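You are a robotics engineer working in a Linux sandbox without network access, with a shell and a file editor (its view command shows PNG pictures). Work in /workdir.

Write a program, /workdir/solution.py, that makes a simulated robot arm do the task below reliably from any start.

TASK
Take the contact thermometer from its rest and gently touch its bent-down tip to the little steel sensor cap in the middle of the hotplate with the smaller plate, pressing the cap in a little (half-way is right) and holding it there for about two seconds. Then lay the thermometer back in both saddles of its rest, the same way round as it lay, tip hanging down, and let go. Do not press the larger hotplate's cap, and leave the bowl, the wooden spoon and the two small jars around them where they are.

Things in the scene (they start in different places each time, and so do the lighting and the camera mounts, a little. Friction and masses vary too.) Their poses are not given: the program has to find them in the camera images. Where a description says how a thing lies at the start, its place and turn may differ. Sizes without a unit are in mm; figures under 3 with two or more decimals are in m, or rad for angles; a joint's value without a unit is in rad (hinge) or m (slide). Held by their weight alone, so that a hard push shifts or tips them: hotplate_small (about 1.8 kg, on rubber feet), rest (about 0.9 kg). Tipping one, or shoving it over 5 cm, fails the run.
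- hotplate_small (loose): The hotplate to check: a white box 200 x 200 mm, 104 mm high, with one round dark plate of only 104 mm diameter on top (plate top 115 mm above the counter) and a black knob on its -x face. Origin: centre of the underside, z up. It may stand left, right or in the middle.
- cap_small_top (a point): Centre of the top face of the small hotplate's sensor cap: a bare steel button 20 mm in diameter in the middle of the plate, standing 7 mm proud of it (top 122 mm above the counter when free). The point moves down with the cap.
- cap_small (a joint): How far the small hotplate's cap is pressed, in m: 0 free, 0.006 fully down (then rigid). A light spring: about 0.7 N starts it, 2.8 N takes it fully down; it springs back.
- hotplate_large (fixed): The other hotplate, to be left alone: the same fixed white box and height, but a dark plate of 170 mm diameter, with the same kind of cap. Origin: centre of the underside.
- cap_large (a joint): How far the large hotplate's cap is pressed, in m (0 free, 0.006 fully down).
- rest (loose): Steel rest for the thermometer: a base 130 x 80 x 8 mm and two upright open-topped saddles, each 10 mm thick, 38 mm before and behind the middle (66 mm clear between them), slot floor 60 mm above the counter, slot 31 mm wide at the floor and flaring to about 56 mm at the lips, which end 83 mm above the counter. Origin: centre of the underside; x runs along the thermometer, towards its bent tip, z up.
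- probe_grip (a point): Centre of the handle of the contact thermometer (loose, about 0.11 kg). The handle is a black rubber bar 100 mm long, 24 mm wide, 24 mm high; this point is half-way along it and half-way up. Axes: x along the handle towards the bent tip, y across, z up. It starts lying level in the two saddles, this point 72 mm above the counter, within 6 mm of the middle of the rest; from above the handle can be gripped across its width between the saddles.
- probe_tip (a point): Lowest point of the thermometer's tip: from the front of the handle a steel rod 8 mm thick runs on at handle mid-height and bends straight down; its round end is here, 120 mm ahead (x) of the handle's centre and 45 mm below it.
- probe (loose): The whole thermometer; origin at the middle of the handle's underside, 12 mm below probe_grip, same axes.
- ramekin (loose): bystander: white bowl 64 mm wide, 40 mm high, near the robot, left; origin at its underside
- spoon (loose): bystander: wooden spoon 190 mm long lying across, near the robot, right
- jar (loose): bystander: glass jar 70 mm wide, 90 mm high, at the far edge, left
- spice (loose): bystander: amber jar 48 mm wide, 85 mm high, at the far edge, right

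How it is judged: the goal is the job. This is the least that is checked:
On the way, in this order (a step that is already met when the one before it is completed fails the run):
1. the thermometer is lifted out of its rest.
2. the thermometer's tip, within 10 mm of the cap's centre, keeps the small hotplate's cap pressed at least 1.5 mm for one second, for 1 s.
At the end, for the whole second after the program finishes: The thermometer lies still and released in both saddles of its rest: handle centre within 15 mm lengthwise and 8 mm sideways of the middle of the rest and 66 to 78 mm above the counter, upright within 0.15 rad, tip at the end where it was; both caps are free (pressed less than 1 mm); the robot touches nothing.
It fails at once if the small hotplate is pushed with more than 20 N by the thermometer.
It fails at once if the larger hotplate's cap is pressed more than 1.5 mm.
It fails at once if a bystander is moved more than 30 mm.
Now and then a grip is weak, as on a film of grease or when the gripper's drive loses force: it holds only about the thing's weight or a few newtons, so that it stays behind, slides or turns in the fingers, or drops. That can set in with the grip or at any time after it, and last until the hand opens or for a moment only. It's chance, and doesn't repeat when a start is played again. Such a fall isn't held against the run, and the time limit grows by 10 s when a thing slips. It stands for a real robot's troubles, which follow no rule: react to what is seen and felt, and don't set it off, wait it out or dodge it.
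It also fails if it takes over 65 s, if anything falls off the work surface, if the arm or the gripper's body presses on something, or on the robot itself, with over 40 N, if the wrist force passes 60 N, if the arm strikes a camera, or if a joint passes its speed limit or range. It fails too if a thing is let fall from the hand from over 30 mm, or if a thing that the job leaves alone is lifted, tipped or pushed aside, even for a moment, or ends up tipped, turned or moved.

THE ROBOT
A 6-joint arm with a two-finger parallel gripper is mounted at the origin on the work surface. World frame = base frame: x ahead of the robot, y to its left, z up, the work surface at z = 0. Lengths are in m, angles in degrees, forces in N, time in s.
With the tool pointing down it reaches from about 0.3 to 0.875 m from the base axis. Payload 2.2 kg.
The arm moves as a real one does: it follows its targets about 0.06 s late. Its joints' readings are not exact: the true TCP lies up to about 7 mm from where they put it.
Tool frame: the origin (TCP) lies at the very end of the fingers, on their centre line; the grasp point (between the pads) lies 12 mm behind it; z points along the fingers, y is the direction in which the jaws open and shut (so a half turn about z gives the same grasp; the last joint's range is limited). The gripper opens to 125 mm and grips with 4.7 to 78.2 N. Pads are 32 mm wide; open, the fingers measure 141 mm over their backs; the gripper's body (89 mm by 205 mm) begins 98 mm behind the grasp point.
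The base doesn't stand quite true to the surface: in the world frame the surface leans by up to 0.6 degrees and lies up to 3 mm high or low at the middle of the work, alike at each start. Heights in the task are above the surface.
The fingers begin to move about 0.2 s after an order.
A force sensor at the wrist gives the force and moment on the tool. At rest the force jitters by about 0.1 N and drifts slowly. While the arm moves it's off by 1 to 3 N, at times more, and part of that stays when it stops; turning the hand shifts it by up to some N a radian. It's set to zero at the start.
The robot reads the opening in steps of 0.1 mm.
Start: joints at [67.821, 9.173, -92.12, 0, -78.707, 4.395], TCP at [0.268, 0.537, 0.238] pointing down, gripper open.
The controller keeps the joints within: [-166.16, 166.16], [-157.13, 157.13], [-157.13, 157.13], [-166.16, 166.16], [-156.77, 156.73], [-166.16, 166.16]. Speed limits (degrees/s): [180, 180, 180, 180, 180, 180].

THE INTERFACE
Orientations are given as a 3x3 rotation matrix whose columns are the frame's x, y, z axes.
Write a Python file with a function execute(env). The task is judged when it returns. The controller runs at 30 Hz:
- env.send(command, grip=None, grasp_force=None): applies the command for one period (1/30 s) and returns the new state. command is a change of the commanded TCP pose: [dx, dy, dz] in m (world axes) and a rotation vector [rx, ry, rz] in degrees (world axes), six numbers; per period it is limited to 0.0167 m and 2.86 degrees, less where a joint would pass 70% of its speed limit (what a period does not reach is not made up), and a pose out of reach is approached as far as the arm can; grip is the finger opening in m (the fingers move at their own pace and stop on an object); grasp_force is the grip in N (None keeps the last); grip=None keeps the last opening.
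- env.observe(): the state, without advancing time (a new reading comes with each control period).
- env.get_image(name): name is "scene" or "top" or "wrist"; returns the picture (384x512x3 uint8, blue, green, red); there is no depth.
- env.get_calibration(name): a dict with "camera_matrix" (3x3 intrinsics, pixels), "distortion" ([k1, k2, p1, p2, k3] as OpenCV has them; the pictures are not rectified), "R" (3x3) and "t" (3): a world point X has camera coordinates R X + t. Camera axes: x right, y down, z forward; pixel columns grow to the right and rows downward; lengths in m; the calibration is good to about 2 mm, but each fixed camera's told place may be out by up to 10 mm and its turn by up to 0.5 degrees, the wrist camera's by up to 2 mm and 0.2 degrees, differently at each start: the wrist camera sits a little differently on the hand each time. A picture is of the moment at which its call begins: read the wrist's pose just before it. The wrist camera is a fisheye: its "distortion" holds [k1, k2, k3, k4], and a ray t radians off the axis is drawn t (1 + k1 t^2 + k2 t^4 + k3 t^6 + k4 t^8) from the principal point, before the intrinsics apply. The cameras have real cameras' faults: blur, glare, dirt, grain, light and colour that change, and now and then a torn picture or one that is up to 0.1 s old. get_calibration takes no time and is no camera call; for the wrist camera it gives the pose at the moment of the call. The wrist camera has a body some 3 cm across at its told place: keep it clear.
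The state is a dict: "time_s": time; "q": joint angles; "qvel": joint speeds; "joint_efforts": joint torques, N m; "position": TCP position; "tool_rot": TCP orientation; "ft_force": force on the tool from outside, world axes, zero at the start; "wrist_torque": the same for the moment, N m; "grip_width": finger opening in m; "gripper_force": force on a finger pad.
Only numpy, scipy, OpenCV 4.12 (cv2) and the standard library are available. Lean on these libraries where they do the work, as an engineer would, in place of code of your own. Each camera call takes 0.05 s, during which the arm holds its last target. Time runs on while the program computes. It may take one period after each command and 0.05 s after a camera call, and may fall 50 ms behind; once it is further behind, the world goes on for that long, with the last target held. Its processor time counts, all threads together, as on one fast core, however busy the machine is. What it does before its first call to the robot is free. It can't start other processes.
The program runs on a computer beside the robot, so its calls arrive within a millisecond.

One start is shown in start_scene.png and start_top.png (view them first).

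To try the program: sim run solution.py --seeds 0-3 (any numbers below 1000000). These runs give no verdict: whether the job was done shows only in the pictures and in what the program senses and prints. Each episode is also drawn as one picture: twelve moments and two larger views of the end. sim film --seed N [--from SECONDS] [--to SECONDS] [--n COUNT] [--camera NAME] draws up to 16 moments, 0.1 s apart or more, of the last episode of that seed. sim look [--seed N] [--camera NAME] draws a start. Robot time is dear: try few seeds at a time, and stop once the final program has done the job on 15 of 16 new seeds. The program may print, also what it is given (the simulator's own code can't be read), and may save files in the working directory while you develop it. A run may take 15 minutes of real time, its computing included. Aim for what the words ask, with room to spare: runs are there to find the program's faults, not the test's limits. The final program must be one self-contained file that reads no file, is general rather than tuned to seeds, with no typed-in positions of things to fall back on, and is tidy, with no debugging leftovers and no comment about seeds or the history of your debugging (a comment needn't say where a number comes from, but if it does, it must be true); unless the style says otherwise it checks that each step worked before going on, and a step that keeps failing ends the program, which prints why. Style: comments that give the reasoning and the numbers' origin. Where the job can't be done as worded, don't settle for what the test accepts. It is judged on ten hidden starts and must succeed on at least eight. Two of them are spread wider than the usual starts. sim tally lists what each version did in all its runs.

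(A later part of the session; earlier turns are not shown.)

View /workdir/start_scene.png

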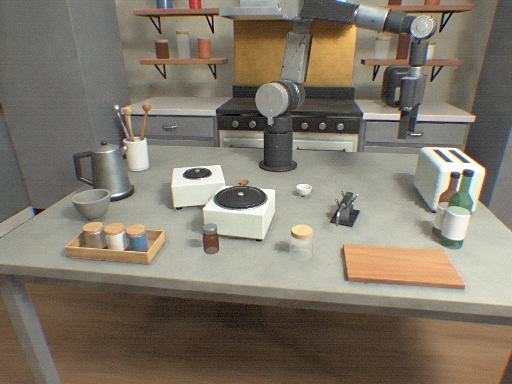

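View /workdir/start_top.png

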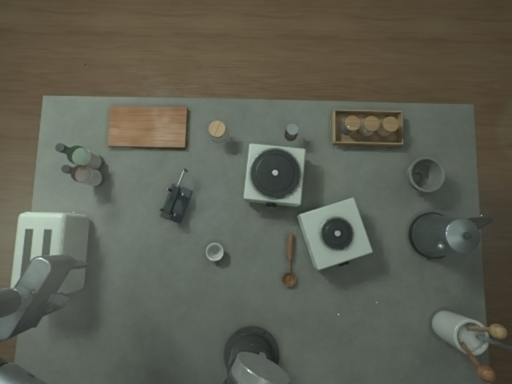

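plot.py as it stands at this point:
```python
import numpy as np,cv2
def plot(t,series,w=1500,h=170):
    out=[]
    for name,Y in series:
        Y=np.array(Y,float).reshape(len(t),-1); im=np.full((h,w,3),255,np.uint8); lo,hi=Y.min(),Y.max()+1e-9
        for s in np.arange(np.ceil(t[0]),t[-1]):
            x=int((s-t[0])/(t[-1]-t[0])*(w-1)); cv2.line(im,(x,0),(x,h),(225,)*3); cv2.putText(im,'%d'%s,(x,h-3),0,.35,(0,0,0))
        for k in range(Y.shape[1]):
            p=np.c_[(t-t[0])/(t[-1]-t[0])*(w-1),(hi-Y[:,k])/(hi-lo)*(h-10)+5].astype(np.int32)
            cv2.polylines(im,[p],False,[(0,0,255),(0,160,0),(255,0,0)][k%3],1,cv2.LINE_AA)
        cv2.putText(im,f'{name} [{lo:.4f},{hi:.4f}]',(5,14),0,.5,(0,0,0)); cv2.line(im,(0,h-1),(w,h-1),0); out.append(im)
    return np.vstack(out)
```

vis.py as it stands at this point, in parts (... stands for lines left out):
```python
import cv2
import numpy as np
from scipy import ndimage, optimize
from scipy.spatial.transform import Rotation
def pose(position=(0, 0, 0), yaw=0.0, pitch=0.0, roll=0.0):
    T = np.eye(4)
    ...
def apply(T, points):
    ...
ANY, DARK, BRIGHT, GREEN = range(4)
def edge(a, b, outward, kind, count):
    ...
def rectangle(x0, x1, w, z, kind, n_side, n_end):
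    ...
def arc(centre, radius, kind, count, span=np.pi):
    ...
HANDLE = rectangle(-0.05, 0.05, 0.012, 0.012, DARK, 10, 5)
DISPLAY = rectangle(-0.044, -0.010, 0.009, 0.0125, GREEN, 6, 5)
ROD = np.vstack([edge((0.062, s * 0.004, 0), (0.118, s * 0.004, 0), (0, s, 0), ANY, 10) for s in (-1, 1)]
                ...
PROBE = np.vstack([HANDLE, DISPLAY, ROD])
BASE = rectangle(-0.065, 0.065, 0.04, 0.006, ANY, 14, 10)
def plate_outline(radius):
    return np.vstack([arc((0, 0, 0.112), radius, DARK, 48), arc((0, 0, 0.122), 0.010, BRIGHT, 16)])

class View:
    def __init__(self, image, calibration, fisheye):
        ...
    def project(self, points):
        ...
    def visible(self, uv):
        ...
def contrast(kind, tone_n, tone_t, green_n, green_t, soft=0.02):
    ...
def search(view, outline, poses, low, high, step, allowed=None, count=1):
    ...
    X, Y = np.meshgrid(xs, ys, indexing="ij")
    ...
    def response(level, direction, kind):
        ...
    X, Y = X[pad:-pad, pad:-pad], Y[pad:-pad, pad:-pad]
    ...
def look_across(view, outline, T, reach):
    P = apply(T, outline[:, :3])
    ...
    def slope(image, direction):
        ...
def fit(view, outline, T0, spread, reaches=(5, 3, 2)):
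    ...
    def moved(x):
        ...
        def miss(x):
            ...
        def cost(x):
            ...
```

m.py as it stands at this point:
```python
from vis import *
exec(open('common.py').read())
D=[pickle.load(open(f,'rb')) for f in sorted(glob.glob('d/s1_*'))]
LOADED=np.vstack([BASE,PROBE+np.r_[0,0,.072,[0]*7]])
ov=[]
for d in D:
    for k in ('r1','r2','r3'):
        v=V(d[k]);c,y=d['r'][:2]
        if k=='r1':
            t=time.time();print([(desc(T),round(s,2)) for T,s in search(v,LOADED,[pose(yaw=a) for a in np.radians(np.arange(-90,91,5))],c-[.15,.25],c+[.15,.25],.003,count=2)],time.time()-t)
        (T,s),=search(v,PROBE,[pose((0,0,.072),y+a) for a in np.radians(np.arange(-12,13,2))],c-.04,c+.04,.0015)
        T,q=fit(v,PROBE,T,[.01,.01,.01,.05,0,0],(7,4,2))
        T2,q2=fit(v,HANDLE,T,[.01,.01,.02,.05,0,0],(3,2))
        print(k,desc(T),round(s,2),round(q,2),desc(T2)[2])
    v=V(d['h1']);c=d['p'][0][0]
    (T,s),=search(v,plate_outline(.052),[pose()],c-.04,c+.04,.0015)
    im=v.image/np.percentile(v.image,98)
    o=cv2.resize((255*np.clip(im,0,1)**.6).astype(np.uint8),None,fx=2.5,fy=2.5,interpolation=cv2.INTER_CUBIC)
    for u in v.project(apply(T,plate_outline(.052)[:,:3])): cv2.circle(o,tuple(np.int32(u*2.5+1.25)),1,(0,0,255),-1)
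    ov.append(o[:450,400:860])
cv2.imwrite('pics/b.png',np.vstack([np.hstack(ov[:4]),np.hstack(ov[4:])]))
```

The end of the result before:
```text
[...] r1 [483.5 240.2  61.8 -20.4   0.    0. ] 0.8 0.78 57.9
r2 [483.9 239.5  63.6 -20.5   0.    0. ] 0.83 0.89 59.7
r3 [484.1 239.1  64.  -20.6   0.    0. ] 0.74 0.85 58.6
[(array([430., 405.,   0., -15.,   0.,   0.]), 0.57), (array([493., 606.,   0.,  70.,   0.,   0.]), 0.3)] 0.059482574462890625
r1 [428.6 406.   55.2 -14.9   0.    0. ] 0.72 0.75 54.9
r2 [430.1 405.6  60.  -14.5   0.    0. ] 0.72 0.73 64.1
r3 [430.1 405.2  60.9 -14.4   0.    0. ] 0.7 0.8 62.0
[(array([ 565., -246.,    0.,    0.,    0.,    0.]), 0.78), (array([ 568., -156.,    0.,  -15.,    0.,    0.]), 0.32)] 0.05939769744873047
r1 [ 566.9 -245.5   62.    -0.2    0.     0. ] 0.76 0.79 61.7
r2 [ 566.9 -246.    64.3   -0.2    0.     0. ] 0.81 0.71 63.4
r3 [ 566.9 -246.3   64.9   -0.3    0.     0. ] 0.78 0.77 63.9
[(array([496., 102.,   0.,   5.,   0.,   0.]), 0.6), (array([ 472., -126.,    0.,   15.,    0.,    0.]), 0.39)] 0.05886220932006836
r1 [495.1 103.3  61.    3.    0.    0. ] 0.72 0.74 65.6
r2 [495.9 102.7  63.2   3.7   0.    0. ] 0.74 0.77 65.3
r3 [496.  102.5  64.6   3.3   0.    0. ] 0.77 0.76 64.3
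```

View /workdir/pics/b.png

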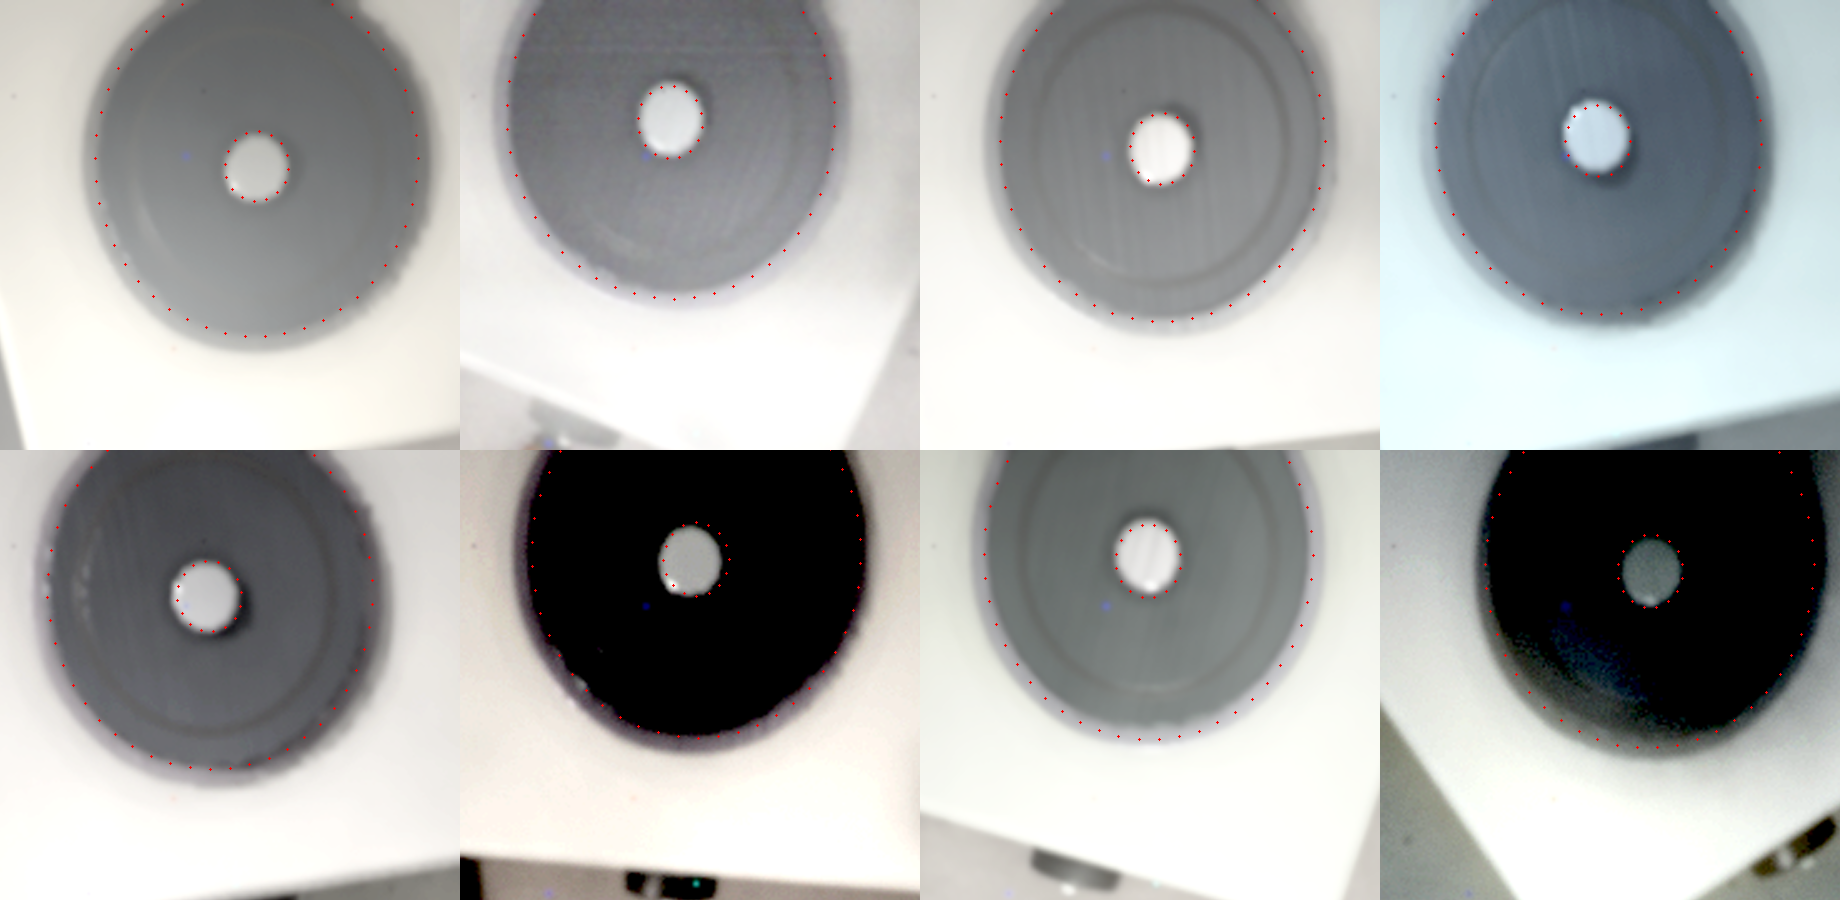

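```bash
cd /workdir; cat > harness.py <<'E'

import pickle as _pk, os as _os, traceback as _tb
_execute=execute
class _Env:
    def __init__(s,e): s.e=e; s.log=[]; s.shots=[]
    def send(s,c,grip=None,grasp_force=None):
        r=s.e.send(c,grip=grip,grasp_force=grasp_force); s.log.append(r); return r
    def observe(s): return s.e.observe()
    def get_calibration(s,n): return s.e.get_calibration(n)
    def get_image(s,n):
        st=s.e.observe(); c=s.e.get_calibration(n); im=s.e.get_image(n); s.shots.append(dict(n=n,s=st,c=c,im=im)); return im
def execute(env):
    e=globals().get('_Env2',_Env)(env); key='%.5f'%env.get_calibration('top')['t'][0]; print('key',key)
    try: _execute(e)
    except Exception: print(_tb.format_exc())
    _pk.dump((e.log,e.shots),open('d/r_%s.pkl'%key,'wb'))
E
sed -i 's/arc((0, 0, 0.112), radius, DARK, 48)/arc((0, 0, 0.108), radius+.004, DARK, 48)/' vis.py
cat > v1.py <<'E'
LOADED=np.vstack([BASE,PROBE+np.r_[0,0,.072,[0]*7]])
def desc(T): return np.r_[T[:3,3]*1000,Rotation.from_matrix(T[:3,:3]).as_euler('ZYX',degrees=True)].round(1).tolist()
FLIP=np.diag([1,-1,-1,1.])
class Arm:
    def __init__(s,env):
        s.env=env; s.s=env.observe(); s.T=s.hand()
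    def hand(s):
        T=np.eye(4); T[:3,:3]=s.s['tool_rot']; T[:3,3]=s.s['position']; return T@FLIP
    def step(s,T=None,**k):
        T=s.T if T is None else T
        s.s=s.env.send(np.r_[T[:3,3]-s.T[:3,3],Rotation.from_matrix(T[:3,:3]@s.T[:3,:3].T).as_rotvec(degrees=True)],**k); s.T=T
    def wait(s,t,**k):
        for _ in range(round(t*30)): s.step(**k)
    def move(s,T,v=0.4):
        T0=s.T; rv=Rotation.from_matrix(T[:3,:3]@T0[:3,:3].T).as_rotvec(); dp=T[:3,3]-T0[:3,3]
        d=np.linalg.norm(dp); n=int(np.ceil(30*max(1.57*d/v,1.57*np.linalg.norm(rv)/1.2,np.sqrt(4.93*d/.8),0.1)))
        for i in range(1,n+1):
            u=(1-np.cos(np.pi*i/n))/2; X=pose(T0[:3,3]+u*dp); X[:3,:3]=Rotation.from_rotvec(u*rv).as_matrix()@T0[:3,:3]; s.step(X)
    def go(s,T):
        s.move(T); s.wait(.3); e=T[:3,3]-s.s['position']; s.move(pose(e)@s.T); s.wait(.15)
    def view(s,n='wrist'):
        s.s=s.env.observe(); c=s.env.get_calibration(n); return View(np.median([s.env.get_image(n) for _ in range(3)],0),c,n=='wrist')
    def creep(s,v,dist,F):
        s.wait(.4); f=[]
        for i in range(8): s.step(); f.append(s.s['ft_force'][2])
        f0=np.mean(f)
        for i in range(int(dist/v*30)):
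            s.step(pose((0,0,-v/30))@s.T); f.append(s.s['ft_force'][2])
            if np.mean(f[-3:])-f0>F: return True
def execute(env):
    cv2.setNumThreads(1)
    a=Arm(env); v=a.view('top'); say=lambda *x: print(round(a.s['time_s'],1),*x)
    P=search(v,plate_outline(.052),[pose()],(.3,-.55),(.85,.55),.003)[0][0]
    L=search(v,plate_outline(.085),[pose()],(.3,-.55),(.85,.55),.003)[0][0]
    al=lambda X,Y:(np.hypot(X-P[0,3],Y-P[1,3])>.13)&(np.hypot(X-L[0,3],Y-L[1,3])>.13)
    yaws=[pose(yaw=a) for a in np.radians(np.arange(-60,61,5))]
    R=search(v,LOADED,yaws,(.33,-.5),(.82,.5),.003,al)[0][0]
    a.move(pose((0,0,.02))@a.T); a.move(R@pose((0,0,.22))); a.wait(.2); c=R[:2,3]
    R,s=search(a.view(),LOADED,yaws,c-[.15,.25],c+[.15,.25],.003)[0]
    a.move(R@pose((0,0,.135))); a.wait(.3); v=a.view(); c=R[:2,3]
    T,s=search(v,PROBE,[R@pose((-0,0,.066),y)@pose() for y in np.radians(np.arange(-8,9,2))] and [pose((0,0,.066),np.arctan2(R[1,0],R[0,0])+y) for y in np.radians(np.arange(-8,9,2))],c-.02,c+.02,.0015)[0]
    T,q=fit(v,PROBE,T,[.005,.005,.005,.05,0,0],(7,4,2)); say('probe',desc(T),q)
    if TOUCH:
        a.wait(1,grip=0.0); a.go(T@pose((0.01,0,.03))); a.creep(.006,.03,1.0); say('top of handle',a.s['position'][2]-.012-T[2,3]); a.move(T@pose((0,0,.04)))
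    a.wait(.6,grip=.055); a.go(T@pose((0,0,.03))); a.go(T@pose((0,0,-.015)))
    a.wait(1,grip=0,grasp_force=40); say('grip',a.s['grip_width'],a.s['gripper_force'],a.s['ft_force'].round(1))
    G=np.linalg.inv(a.hand())@T; home=a.T
    def held(G):
        v=a.view(); H=a.hand(); X,q=fit(v,PROBE,H@G,[.004,.002,.004,.01,.03,0],(7,4,2)); G=np.linalg.inv(H)@X; say('held',desc(G),round(q,2),(apply(G,[.12,0,-.045])*1000).round(1),round(a.s['grip_width'],4),round(a.s['gripper_force'],1)); return G,v
    G=pose((0,0,.015)); held(G)
    a.move(pose((0,0,.015))@a.T); a.wait(.3); held(G)
    up=a.T.copy(); up[2,3]=.2; a.move(up); a.wait(.2); held(G)
    H=up.copy(); H[:2,3]=P[:2,3]-(up[:3,:3]@[.085,.025,0])[:2]; a.move(H); a.wait(.3); G2,v=held(G)
    C,s=search(v,plate_outline(.052),[pose()],P[:2,3]-.04,P[:2,3]+.04,.0015)[0]
    C,q=fit(v,plate_outline(.052),C,[.005,.005,.005,0,0,0]); say('cap',desc(C),s,q)
    H[:3,3]=C[:3,3]+[0,0,.122+.012]-H[:3,:3]@apply(G2,[.12,0,-.045]); H[2,3]=.122+.012+.03
    a.go(H); held(G)
    r=a.creep(.004,.025,2.0); say('pressed',r,a.s['position']); a.wait(2); held(G)
    H=a.T.copy(); H[2,3]=.2; a.move(H); a.move(up); a.wait(.2); held(G); a.go(pose((0,0,.008))@home)
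    r=a.creep(.008,.012,2.0); say('down',r,a.s['position'][2]-home[2,3]); a.wait(.7,grip=.05)
    a.move(T@pose((0,0,.07))); a.wait(.3); T2,q=fit(a.view(),PROBE,T,[.005,.005,.005,.05,0,0],(7,4,2)); say('end',desc(np.linalg.inv(T)@T2),q)
E
(cat vis.py; echo TOUCH=True; cat v1.py harness.py) > dev.py; sim run dev.py --seeds 0-7
```

```text
seed 0: ran (36.63 s, 0.25 s of it while the program computed)
  peaks (forces smoothed over 0.04 s; joint_speed as a share of its limit): {'wrist_N': 7.12, 'joint_speed': 0.27}
  printed:
    key 0.00178
    4.3 probe [481.4, 72.8, 64.2, -27.3, 0.0, 0.0] 0.7537655494151971
    9.6 top of handle 0.0042109116883115305
    13.5 grip 0.023711999999999997 39.995291233062744 [ 1.8 -1.3  0.4]
    13.5 held [-0.6, -1.5, 13.4, 0.2, -2.2, -0.0] 0.77 [121.   -1.1 -27.1] 0.0237 40.0
    14.3 held [-0.8, -1.4, 12.8, 0.1, -2.6, 0.0] 0.88 [121.1  -1.3 -26.7] 0.0237 40.0
    15.6 held [-0.2, -1.3, 14.0, 0.0, -1.3, -0.0] 0.87 [120.7  -1.3 -28.3] 0.0237 40.0
    17.7 held [-0.2, -1.2, 13.1, 0.0, -1.0, -0.0] 0.76 [120.6  -1.2 -29.7] 0.0237 40.0
    17.7 cap [533.0, -364.2, -3.9, 0.0, 0.0, 0.0] 0.86451655626297 0.7105346517637372
    19.0 held [-0.2, -1.2, 13.1, 0.2, -2.1, 0.0] 0.78 [121.3  -0.8 -27.5] 0.0237 40.0
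    25.6 pressed True [ 0.42635406 -0.30837058  0.14147313]
    27.6 held [-0.2, -1.2, 12.8, 0.3, -2.2, 0.0] 0.79 [121.4  -0.7 -27.5] 0.0237 40.0
    30.1 held [-0.2, -1.3, 14.1, 0.0, -1.2, -0.0] 0.88 [120.7  -1.3 -28.4] 0.0237 40.0
    33.5 down True 0.00048496904229314297
    35.2 end [-1.7, -1.2, -0.1, 0.4, 0.0, 0.0] 0.8034051212553794
seed 1: ran (36.21 s, 0.33 s of it while the program computed)
  peaks (forces smoothed over 0.04 s; joint_speed as a share of its limit): {'wrist_N': 5.9, 'joint_speed': 0.25}
  printed:
    key 0.02732
    4.1 probe [495.8, 102.6, 63.8, 3.5, 0.0, 0.0] 0.7607260163013752
    9.4 top of handle 0.004381086275076648
    13.3 grip 0.023711999999999997 39.9510383605957 [-0.1 -0.8  0.5]
    13.3 held [-0.1, 0.3, 14.0, -0.2, -1.2, -0.0] 0.73 [ 1.208e+02 -1.000e-01 -2.850e+01] 0.0237 40.0
    14.1 held [-0.1, 0.0, 15.4, 0.1, -0.3, 0.0] 0.79 [120.2   0.2 -28.9] 0.0237 40.0
    15.4 held [0.0, 0.1, 16.3, 0.1, -0.2, 0.0] 0.72 [120.1   0.3 -28.4] 0.0237 40.0
    17.1 held [-0.6, -0.1, 16.5, 0.2, -0.6, 0.0] 0.43 [119.9   0.3 -27.1] 0.0237 40.0
    17.1 cap [489.5, 342.5, 0.8, 0.0, 0.0, 0.0] 0.8858558535575867 0.8901341613382101
    18.3 held [-1.5, -0.3, 15.1, 0.5, 0.9, 0.0] 0.43 [117.8   0.8 -31.8] 0.0237 40.0
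    25.4 pressed None [0.37042389 0.33450086 0.13961676]
    27.4 held [-1.7, -0.4, 14.5, 0.9, 1.0, 0.0] 0.43 [117.5   1.4 -32.6] 0.0237 40.0
    29.7 held [-0.2, -0.0, 15.7, 0.1, -0.6, -0.0] 0.78 [120.3   0.2 -28.1] 0.0237 40.0
    33.0 down True 0.00039584580316081447
    34.8 end [-1.9, 0.8, -0.2, -0.5, 0.0, 0.0] 0.8397921453683804
seed 2: ran (37.57 s, 0.32 s of it while the program computed)
  peaks (forces smoothed over 0.04 s; joint_speed as a share of its limit): {'wrist_N': 5.4, 'joint_speed': 0.32}
  printed:
    key -0.01165
    5.7 probe [484.0, -299.5, 66.1, -27.5, 0.0, 0.0] 0.7613110083800095
    11.1 top of handle 0.0036904275928533875
    15.0 grip 0.023711999999999997 39.9845552444458 [-0.2 -0.4  0.3]
    15.0 held [-0.2, -1.4, 12.2, -0.1, -1.8, 0.0] 0.68 [121.1  -1.6 -29. ] 0.0237 40.0
    15.8 held [-0.3, -1.5, 12.0, -0.0, -2.0, -0.0] 0.67 [121.2  -1.6 -28.9] 0.0237 40.0
    17.1 held [-0.3, -1.2, 12.1, -0.2, -1.9, -0.0] 0.8 [121.1  -1.6 -28.8] 0.0237 40.0
    18.8 held [-0.5, -1.2, 12.0, 0.2, -1.9, 0.0] 0.75 [121.   -0.9 -29. ] 0.0237 40.0
    18.8 cap [452.1, -89.0, 4.0, 0.0, 0.0, 0.0] 0.8394753336906433 0.8588521589990705
    20.1 held [-0.3, -1.3, 11.8, 0.4, -2.6, 0.0] 0.77 [121.6  -0.5 -27.8] 0.0237 40.0
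    26.7 pressed True [ 0.34553633 -0.0327916   0.14157574]
    28.7 held [-0.1, -1.3, 12.6, 0.1, -2.2, -0.0] 0.75 [121.5  -1.2 -27.8] 0.0237 40.0
    31.0 held [-0.1, -1.2, 12.6, -0.2, -1.5, -0.0] 0.79 [121.   -1.6 -29.3] 0.0237 40.0
    34.4 down True 0.00038282497840095436
    36.1 end [-1.2, -1.2, -0.1, 0.2, 0.0, 0.0] 0.7675986660596652
seed 3: ran (36.77 s, 0.32 s of it while the program computed)
  peaks (forces smoothed over 0.04 s; joint_speed as a share of its limit): {'wrist_N': 6.24, 'joint_speed': 0.28}
  printed:
    key 0.00630
    4.2 probe [484.4, 239.4, 64.7, -20.6, 0.0, 0.0] 0.8899532075111682
    9.7 top of handle 0.0027865311356072564
    13.6 grip 0.023711999999999997 39.99274134635925 [ 1.  -0.1  0.5]
    13.6 held [-0.7, -1.2, 10.4, -0.0, -2.4, 0.0] 0.79 [121.1  -1.3 -29.4] 0.0237 40.0
    14.4 held [-0.5, -1.1, 11.0, -0.1, -1.7, -0.0] 0.77 [120.8  -1.3 -30.4] 0.0237 40.0
    15.7 held [-0.7, -1.0, 10.7, -0.2, -2.2, -0.0] 0.81 [121.   -1.4 -29.6] 0.0237 40.0
    18.0 held [-0.9, -0.4, 9.7, -0.0, -2.5, -0.0] 0.77 [121.   -0.5 -30. ] 0.0237 40.0
    18.0 cap [498.1, -218.5, -9.1, 0.0, 0.0, 0.0] 0.8205986618995667 0.6265671197324991
    19.4 held [-0.5, -0.9, 10.2, -0.0, -3.0, 0.0] 0.86 [121.6  -1.  -28.5] 0.0237 40.0
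    25.6 pressed True [ 0.38496597 -0.1759499   0.14283461]
    27.6 held [-0.6, -0.8, 10.6, -0.2, -3.1, -0.0] 0.84 [121.7  -1.1 -27.7] 0.0237 40.0
    30.2 held [-0.7, -1.0, 10.6, -0.1, -2.3, -0.0] 0.81 [121.   -1.3 -29.5] 0.0237 40.0
    33.6 down True 0.0006036505320845542
    35.3 end [-2.0, -1.0, -0.8, 0.0, 0.0, 0.0] 0.8908668802334712
seed 4: stopped at 31.37 s: the force at the wrist passed 60 N (31.37 s, 0.19 s of it while the program computed)
  peaks (forces smoothed over 0.04 s; joint_speed as a share of its limit): {'wrist_N': 64.23, 'joint_speed': 0.29}
  printed:
    key 0.01239
    5.4 probe [566.9, -246.3, 64.1, -0.3, 0.0, 0.0] 0.7210871007962104
    10.5 top of handle 0.005413518537320236
    14.4 grip 0.023919999999999997 6.267280876636505 [ 0.3  0.5 -0.1]
    14.4 held [-0.5, -0.9, 11.5, 0.1, -2.2, 0.0] 0.57 [121.1  -0.7 -28.8] 0.0239 6.3
    15.2 held [-1.3, -1.0, 2.1, -0.1, -0.4, 0.0] 0.55 [119.1  -1.2 -42. ] 0.0239 6.3
    16.5 held [1.4, -1.4, 14.0, 0.5, 0.4, -0.0] 0.28 [121.1  -0.4 -31.8] 0.0004 0.0
    18.0 held [-0.7, -1.5, 16.5, -0.2, -0.1, -0.0] 0.13 [119.3  -1.8 -28.3] 0.0004 0.0
    18.0 cap [641.0, -58.0, 3.2, 0.0, 0.0, 0.0] 0.9814587831497192 0.9749949732795358
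    19.2 held [0.5, 0.2, 14.9, 0.1, 0.1, 0.0] 0.16 [120.5   0.4 -30.2] 0.0004 0.0
    26.3 pressed None [ 0.52199957 -0.05591862  0.13949324]
    28.3 held [-1.4, -1.2, 14.2, -0.1, 0.3, -0.0] 0.21 [118.4  -1.5 -31.5] 0.0004 0.0
    30.4 held [1.1, -1.4, 14.2, 0.6, 0.4, 0.0] 0.3 [ 1.208e+02 -1.000e-01 -3.150e+01] 0.0004 0.0
seed 5: ran (38.73 s, 0.24 s of it while the program computed)
  peaks (forces smoothed over 0.04 s; joint_speed as a share of its limit): {'wrist_N': 4.61, 'joint_speed': 0.28}
  printed:
    key 0.00883
    3.9 probe [430.1, 405.5, 60.2, -14.5, 0.0, 0.0] 0.7761342510198935
    8.9 top of handle 0.006247137544782323
    12.8 grip 0.023711999999999997 39.99381244182587 [ 0.9  0.1 -0.3]
    12.8 held [0.3, -1.2, 16.7, -0.0, 0.1, -0.0] 0.68 [120.2  -1.2 -28.5] 0.0237 40.0
    13.6 held [0.6, -1.3, 17.5, -0.0, 0.6, -0.0] 0.69 [120.1  -1.3 -28.8] 0.0237 40.0
    14.9 held [0.2, -1.4, 17.0, 0.0, -0.7, -0.0] 0.68 [120.7  -1.3 -26.5] 0.0237 40.0
    18.1 held [-0.2, -1.0, 17.3, -0.0, -0.3, -0.0] 0.63 [120.   -1.  -27.1] 0.0237 40.0
    18.1 cap [581.1, -303.7, -1.4, 0.0, 0.0, 0.0] 0.8682382702827454 0.7779503632336855
    19.4 held [-0.7, -1.4, 17.8, 0.2, 0.6, 0.0] 0.55 [118.8  -1.  -28.5] 0.0237 40.0
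    26.5 pressed None [ 0.46536942 -0.27285557  0.13925959]
    28.5 held [-2.7, -1.5, 14.0, 0.3, 3.0, 0.0] 0.6 [114.7  -1.  -37.4] 0.0237 40.0
    32.2 held [0.1, -1.3, 16.4, 0.0, -0.8, -0.0] 0.72 [120.8  -1.3 -26.8] 0.0237 40.0
    35.5 down True 0.00023663729853973942
    37.3 end [-1.5, -0.9, -0.4, 0.1, 0.0, 0.0] 0.7963695908204104
seed 6: ran (37.48 s, 0.2 s of it while the program computed)
  peaks (forces smoothed over 0.04 s; joint_speed as a share of its limit): {'wrist_N': 4.13, 'joint_speed': 0.22}
  printed:
    key -0.01618
    4.1 probe [655.7, 222.1, 62.7, 21.5, 0.0, 0.0] 0.7244313473884876
    9.3 top of handle 0.004645942478204879
    13.2 grip 0.023711999999999997 39.990994334220886 [ 1.2 -0.2  0.1]
    13.2 held [-0.6, -1.5, 11.5, 0.5, -0.3, 0.0] 0.59 [119.6  -0.6 -32.9] 0.0237 40.0
    14.0 held [-1.2, -1.6, 10.3, 1.0, 1.7, -0.0] 0.65 [117.4   0.5 -38.3] 0.0237 40.0
    15.3 held [0.4, -1.6, 13.0, 0.2, -1.5, 0.0] 0.72 [121.5  -1.1 -28.9] 0.0237 40.0
    18.0 held [0.5, -1.3, 13.4, 0.3, -1.3, -0.0] 0.76 [121.5  -0.7 -28.8] 0.0237 40.0
    18.0 cap [563.1, -248.7, -16.6, 0.0, 0.0, 0.0] 0.8151562809944153 0.8603340722620487
    19.3 held [-0.1, -1.4, 12.5, 0.4, -0.1, 0.0] 0.8 [119.9  -0.6 -32.3] 0.0237 40.0
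    25.7 pressed True [ 0.44994791 -0.29288501  0.14177491]
    27.7 held [0.2, -1.4, 13.1, 0.3, -0.3, 0.0] 0.77 [120.4  -0.8 -31.3] 0.0237 40.0
    30.9 held [0.6, -1.6, 14.1, 0.3, -1.6, -0.0] 0.71 [121.8  -0.9 -27.6] 0.0237 40.0
    34.3 down True 0.0005085821846793973
    36.0 end [-0.7, -0.3, 0.8, 0.5, 0.0, 0.0] 0.6500555336093291
seed 7: ran (37.11 s, 0.19 s of it while the program computed)
  peaks (forces smoothed over 0.04 s; joint_speed as a share of its limit): {'wrist_N': 6.87, 'joint_speed': 0.24}
  printed:
    key 0.00251
    4.2 probe [586.8, 111.3, 64.1, -12.0, 0.0, 0.0] 0.7690837532281876
    9.6 top of handle 0.004014881937643655
    13.5 grip 0.023711999999999997 39.99388039112091 [ 0.1 -0.2  0.3]
    13.5 held [-0.1, -0.4, 10.9, -0.0, -2.6, -0.0] 0.68 [121.8  -0.5 -28.6] 0.0237 40.0
    14.3 held [0.0, -0.3, 11.1, -0.0, -2.7, -0.0] 0.78 [122.   -0.3 -28.2] 0.0237 40.0
    15.6 held [0.1, -0.3, 11.5, -0.1, -2.4, 0.0] 0.87 [121.9  -0.5 -28.4] 0.0237 40.0
    18.2 held [0.1, -0.2, 9.3, 0.1, -3.1, -0.0] 0.91 [ 1.224e+02  1.000e-01 -2.920e+01] 0.0237 40.0
    18.2 cap [543.8, -388.2, -12.9, 0.0, 0.0, 0.0] 0.8222556710243225 0.7807739358395338
    19.5 held [0.3, -0.3, 10.5, 0.1, -2.9, -0.0] 0.85 [122.4  -0.  -28.5] 0.0237 40.0
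    25.6 pressed True [ 0.4241107  -0.36335096  0.14319505]
    27.6 held [0.3, -0.4, 9.9, 0.1, -3.2, 0.0] 0.9 [122.6  -0.3 -28.3] 0.0237 40.0
    30.5 held [0.1, -0.3, 11.4, -0.0, -2.5, 0.0] 0.82 [122.   -0.4 -28.2] 0.0237 40.0
    33.9 down True 0.0003816617451692997
    35.7 end [-1.1, -0.4, 0.8, 0.3, 0.0, 0.0] 0.7480759246227069
seed 0 drawn, picture: /workdir/pics/film_24_0.png
seed 1 drawn, picture: /workdir/pics/film_24_1.png
seed 2 drawn, picture: /workdir/pics/film_24_2.png
seed 3 drawn, picture: /workdir/pics/film_24_3.png
seed 4 drawn, picture: /workdir/pics/film_24_4.png
seed 5 drawn, picture: /workdir/pics/film_24_5.png
seed 6 drawn, picture: /workdir/pics/film_24_6.png
seed 7 drawn, picture: /workdir/pics/film_24_7.png
8 run
```

```bash
cd /workdir; cat > m.py <<'E'
from vis import *
from plot import plot
exec(open('common.py').read())
o=[];ims=[]
for key in ('0.00178','0.02732','0.00883','-0.01618'):
    L,S=pickle.load(open(f'd/r_{key}.pkl','rb')); L=[l for l in L if 19<l['time_s']<28]; t=np.array([l['time_s'] for l in L]); g=lambda k:np.array([l[k] for l in L])
    o.append(plot(t,[('z',g('position')[:,2]),('F',g('ft_force')-g('ft_force')[10]),('T',g('wrist_torque')-g('wrist_torque')[10])],h=120))
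    ims.append(np.hstack([(255*np.clip(S[i]['im']/np.percentile(S[i]['im'],98),0,1)**.6).astype(np.uint8)[:300,110:400] for i in (10,13,16,19,22,25)]))
L,S=pickle.load(open(f'd/r_0.01239.pkl','rb')) if glob.glob('d/r_0.01239.pkl') else (None,None)
cv2.imwrite('pics/a.png',np.vstack(o));cv2.imwrite('pics/b.png',np.vstack(ims))
E
python3 m.py; sim film --seed 4 --from 14 --to 17 --n 8
```

View /workdir/pics/a.png

View /workdir/pics/b.png

View /workdir/pics/film_24_4.png

```text
picture: /workdir/pics/part_0_4.png
```

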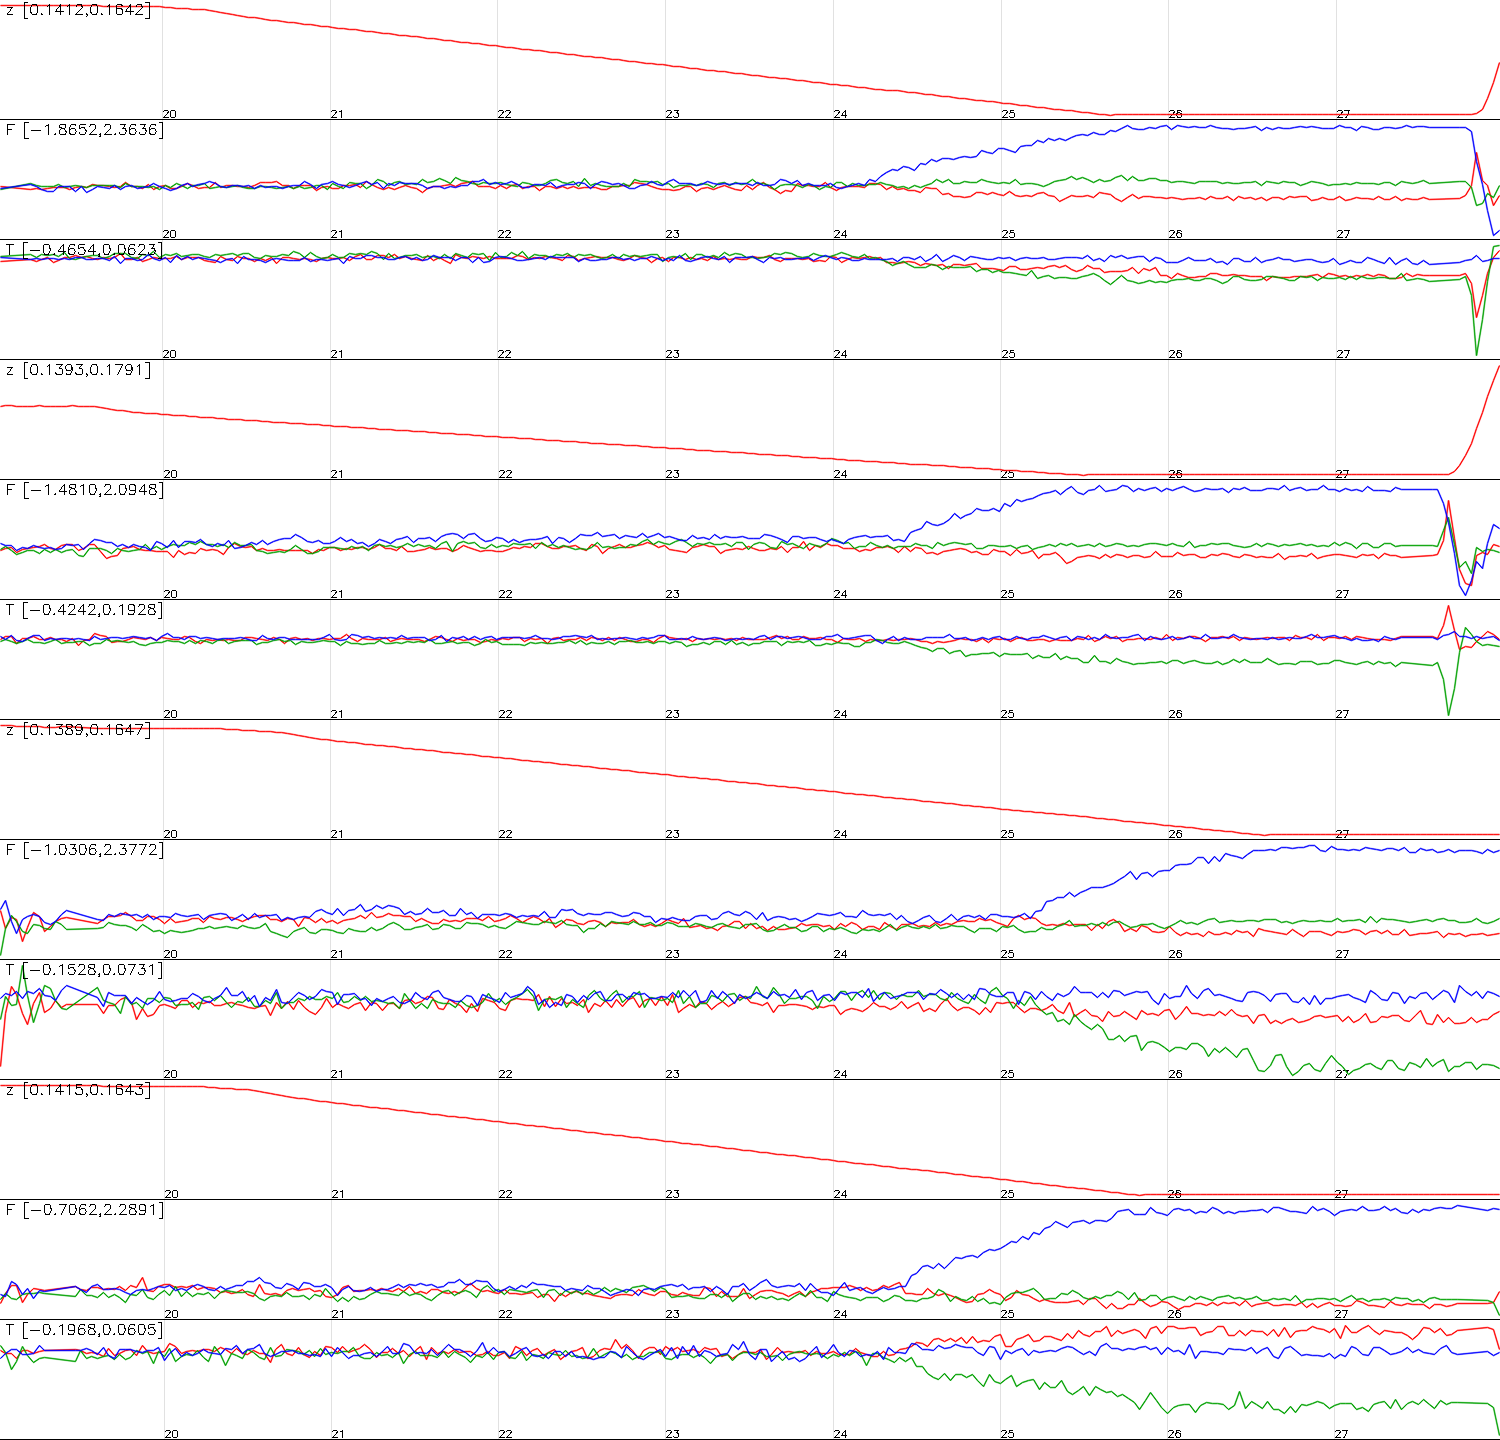

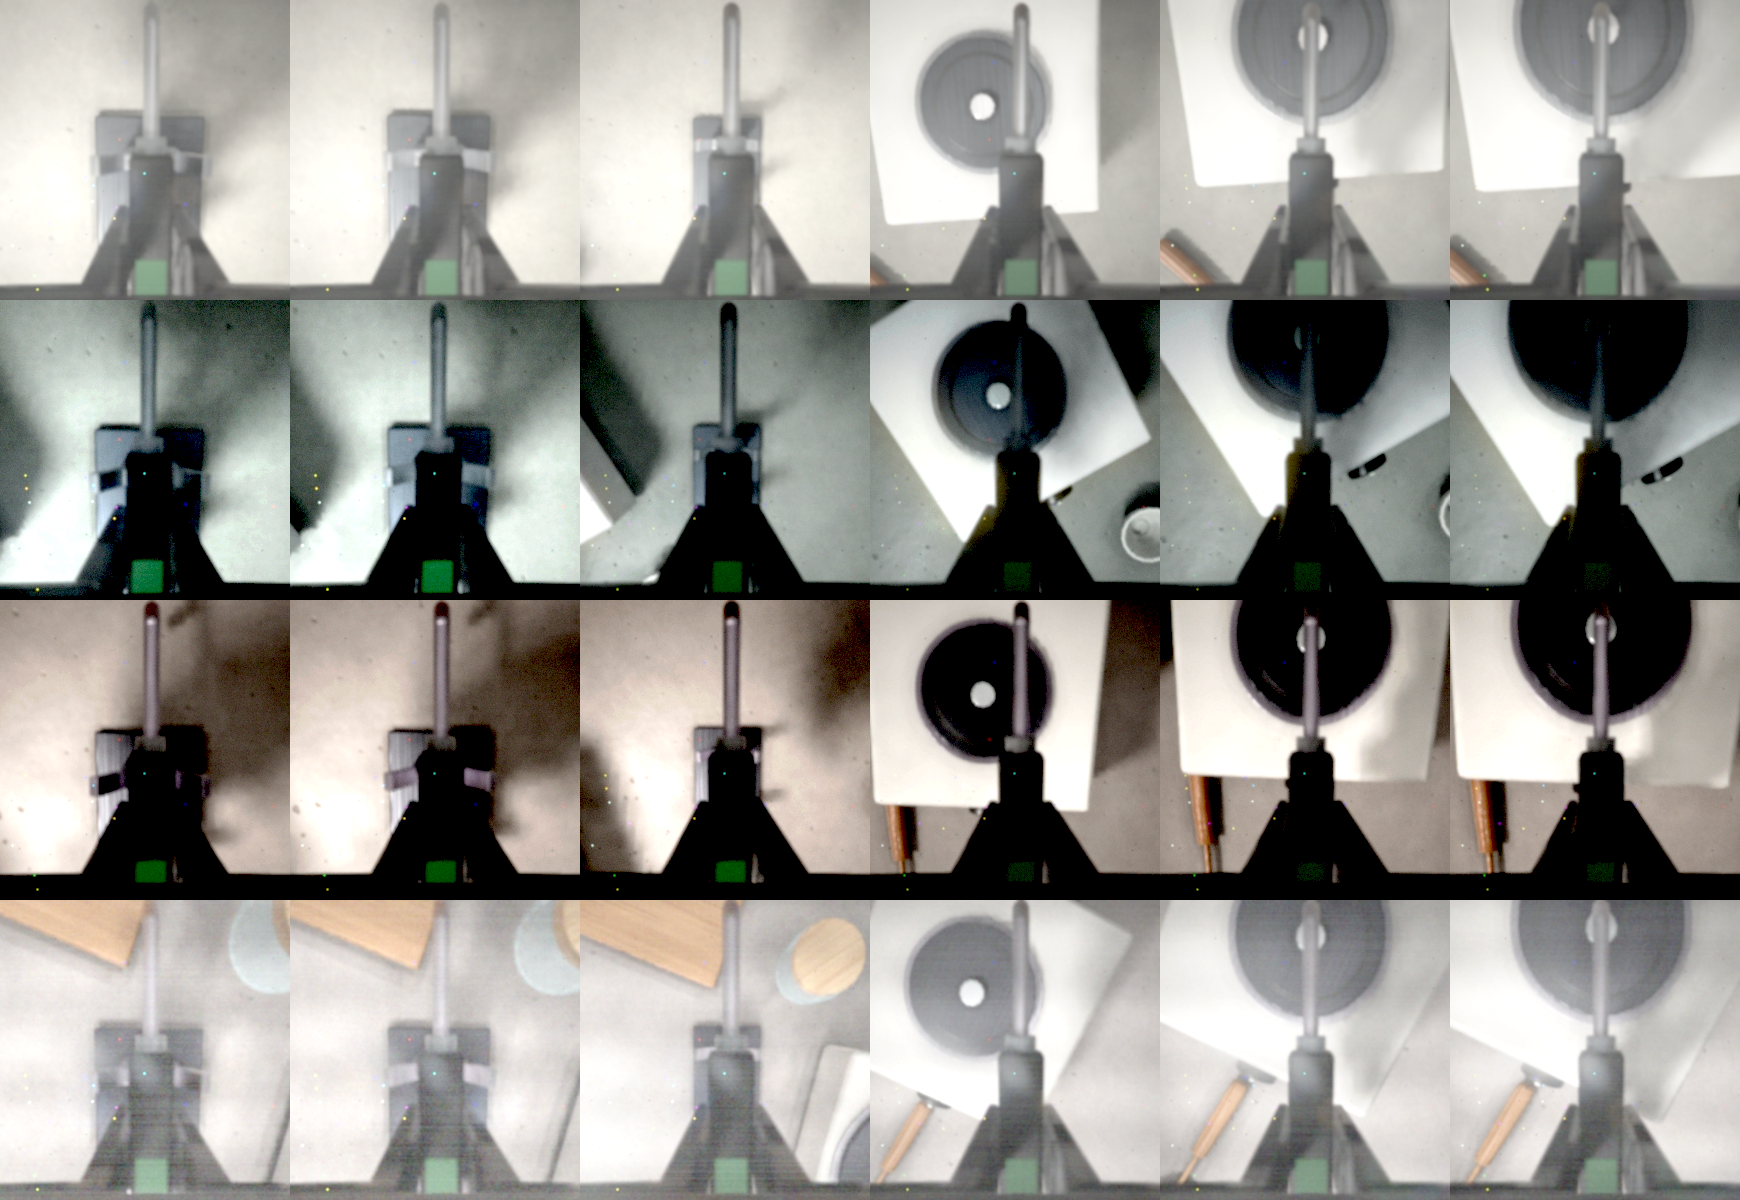

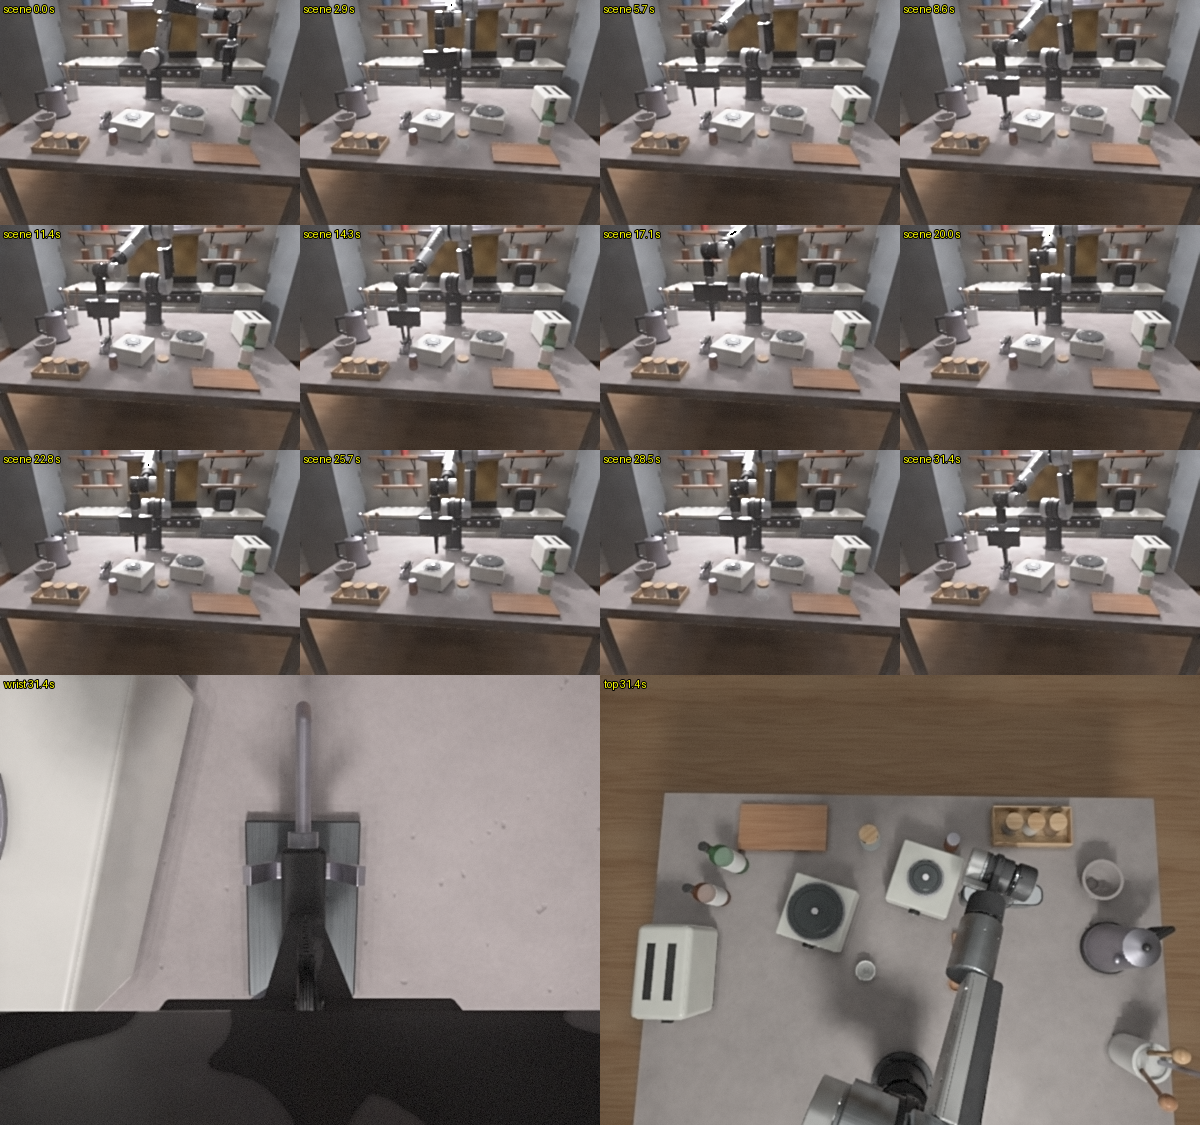

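```bash
cd /workdir; cat > m.py <<'E'
from vis import *
exec(open('common.py').read())
K={'0.00178':([481.4,72.8,64.2,-27.3],4.2),'0.02732':([495.8,102.6,63.8,3.5],4.4),'-0.01165':([484,-299.5,66.1,-27.5],3.7),'0.00630':([484.4,239.4,64.7,-20.6],2.8),'0.00883':([430.1,405.5,60.2,-14.5],6.2),'-0.01618':([655.7,222.1,62.7,21.5],4.6),'0.00251':([586.8,111.3,64.1,-12],4.0)}
groups=dict(hR=(0,10),hL=(10,20),hrear=(20,25),hfront=(25,30),dR=(30,36),dL=(36,42),drear=(42,47),dfront=(47,52),rR=(52,62),rL=(62,72),end=(73,77))
print(list(groups))
A=[];B=[]
for key,(p,dz) in K.items():
    L,S=pickle.load(open(f'd/r_{key}.pkl','rb'))
    mk=lambda i:View(np.median([s['im'] for s in S[i:i+3]],0),S[i]['c'],True)
    def res(v,T,px):
        tg,n,w,seen=look_across(v,PROBE,T,5); e=((tg-v.project(apply(T,PROBE[:,:3])))*n).sum(1)*px
        return [np.median(e[a:b]) for a,b in groups.values()]
    v=mk(6); T=pose(np.array(p[:3])/1000+[0,0,dz/1000],np.radians(p[3])); T,q=fit(v,PROBE,T,[.005,.005,0,.05,0,0]); A.append(res(v,T,.27/.339))
    v=mk(15); s=S[15]['s']; H=np.eye(4);H[:3,:3]=s['tool_rot']@np.diag([1,-1,-1]);H[:3,3]=s['position']; T,q=fit(v,PROBE,H@pose((0,0,.015+dz/1000)),[.005,.005,0,.05,0,0]); B.append(res(v,T,.18/.339))
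    t=np.array([l['time_s'] for l in L]); m=lambda t0,t1,k:np.mean([l[k] for l in L if t0<l['time_s']<t1],0)
    t0=S[9]['s']['time_s'];t1=S[21]['s']['time_s']; 
    dT=H[:3,:3].T@(m(t1+.5,t1+3,'wrist_torque')-m(t0-6.5,t0-5,'wrist_torque')); print(dT, m(t1+.5,t1+3,'ft_force')-m(t0-6.5,t0-5,'ft_force'))
print(np.round(A,1),np.median(A,0).round(1),np.round(B,1),np.median(B,0).round(1),sep='\n')
print([(round(l['time_s']-t0,2),round(l['grip_width'],4),round(l['gripper_force'])) for l in L if t0-1.05<l['time_s']<t0][::2])
E
python3 m.py
```

```text
['hR', 'hL', 'hrear', 'hfront', 'dR', 'dL', 'drear', 'dfront', 'rR', 'rL', 'end']
[ 0.0133  0.0105 -0.    ] [ 0.0447  0.0398 -0.9605]
[-0.0077  0.0148 -0.0009] [ 0.0675 -0.1145 -1.4042]
[-0.0058  0.0146 -0.0009] [-0.0496 -0.0151 -1.1264]
[0.0111 0.01   0.0001] [ 0.1123  0.1173 -1.1193]
[ 0.0167  0.0086 -0.0058] [ 0.132  -0.0928 -1.107 ]
[0.0069 0.004  0.0006] [ 0.0225  0.1023 -0.7668]
[ 0.0047  0.0146 -0.0008] [-0.0675 -0.0771 -1.3914]
[[ 0.8 -0.4 -0.8 -1.6 -0.8 -0.4 -0.4  0.8 -1.8 -1.2 -1.4]
 [ 0.6 -1.   0.  -1.2 -0.8  0.  -0.4  0.4 -1.2 -1.  -2.2]
 [-0.2 -2.2 -0.4 -1.2 -0.4 -0.4 -1.6  2.  -3.  -0.4 -0.8]
 [-0.4 -0.8 -1.2 -1.6  0.2  0.8  0.   2.  -3.2 -0.4 -0.8]
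 [-0.4 -1.  -0.4 -0.4 -1.   0.  -0.4  0.   0.4  0.4 -3.2]
 [ 0.6 -0.4  0.4 -2.   0.   0.4 -0.4  1.6 -0.8 -2.8 -2.6]
 [ 1.6 -0.4  0.  -1.6 -0.4  0.2 -0.8  1.6 -3.2 -1.2 -2. ]]
[ 0.6 -0.8 -0.4 -1.6 -0.4  0.  -0.4  1.6 -1.8 -1.  -2. ]
[[-0.3 -0.3  0.8 -0.5  0.3 -0.5  0.5  0.8  0.3  0.1 -1.7]
 [-0.5 -0.4 -2.7 -0.5 -2.  -0.7 -2.7  0.3  0.   0.  -1.6]
 [-0.1 -0.7  1.3  0.  -0.1 -0.5  0.3  2.4  0.  -0.8 -0.3]
 [-0.4 -0.7 -0.8 -0.5  0.3  0.   1.1  2.7 -0.3 -0.5  0.1]
 [-1.7 -2.4 -2.7 -1.9 -2.1 -1.7 -2.7  0.   0.   0.  -2.7]
 [ 0.   0.   1.1  0.   0.4  0.  -0.3  1.9  0.3  0.3 -1.5]
 [ 0.  -0.5  1.6  0.   0.  -0.8  0.   2.7  0.1 -0.4  0. ]]
[-0.3 -0.5  0.8 -0.5  0.  -0.5  0.   1.9  0.   0.  -1.5]
[(-1.03, 0.055, 0), (-0.97, 0.055, 0), (-0.9, 0.055, 0), (-0.83, 0.055, 0), (-0.77, 0.0519, 0), (-0.7, 0.038, 0), (-0.63, 0.0237, 40), (-0.57, 0.0237, 40), (-0.5, 0.0237, 40), (-0.43, 0.0237, 40), (-0.37, 0.0237, 40), (-0.3, 0.0237, 40), (-0.23, 0.0237, 40), (-0.17, 0.0237, 40), (-0.1, 0.0237, 40), (-0.03, 0.0237, 40)]
```

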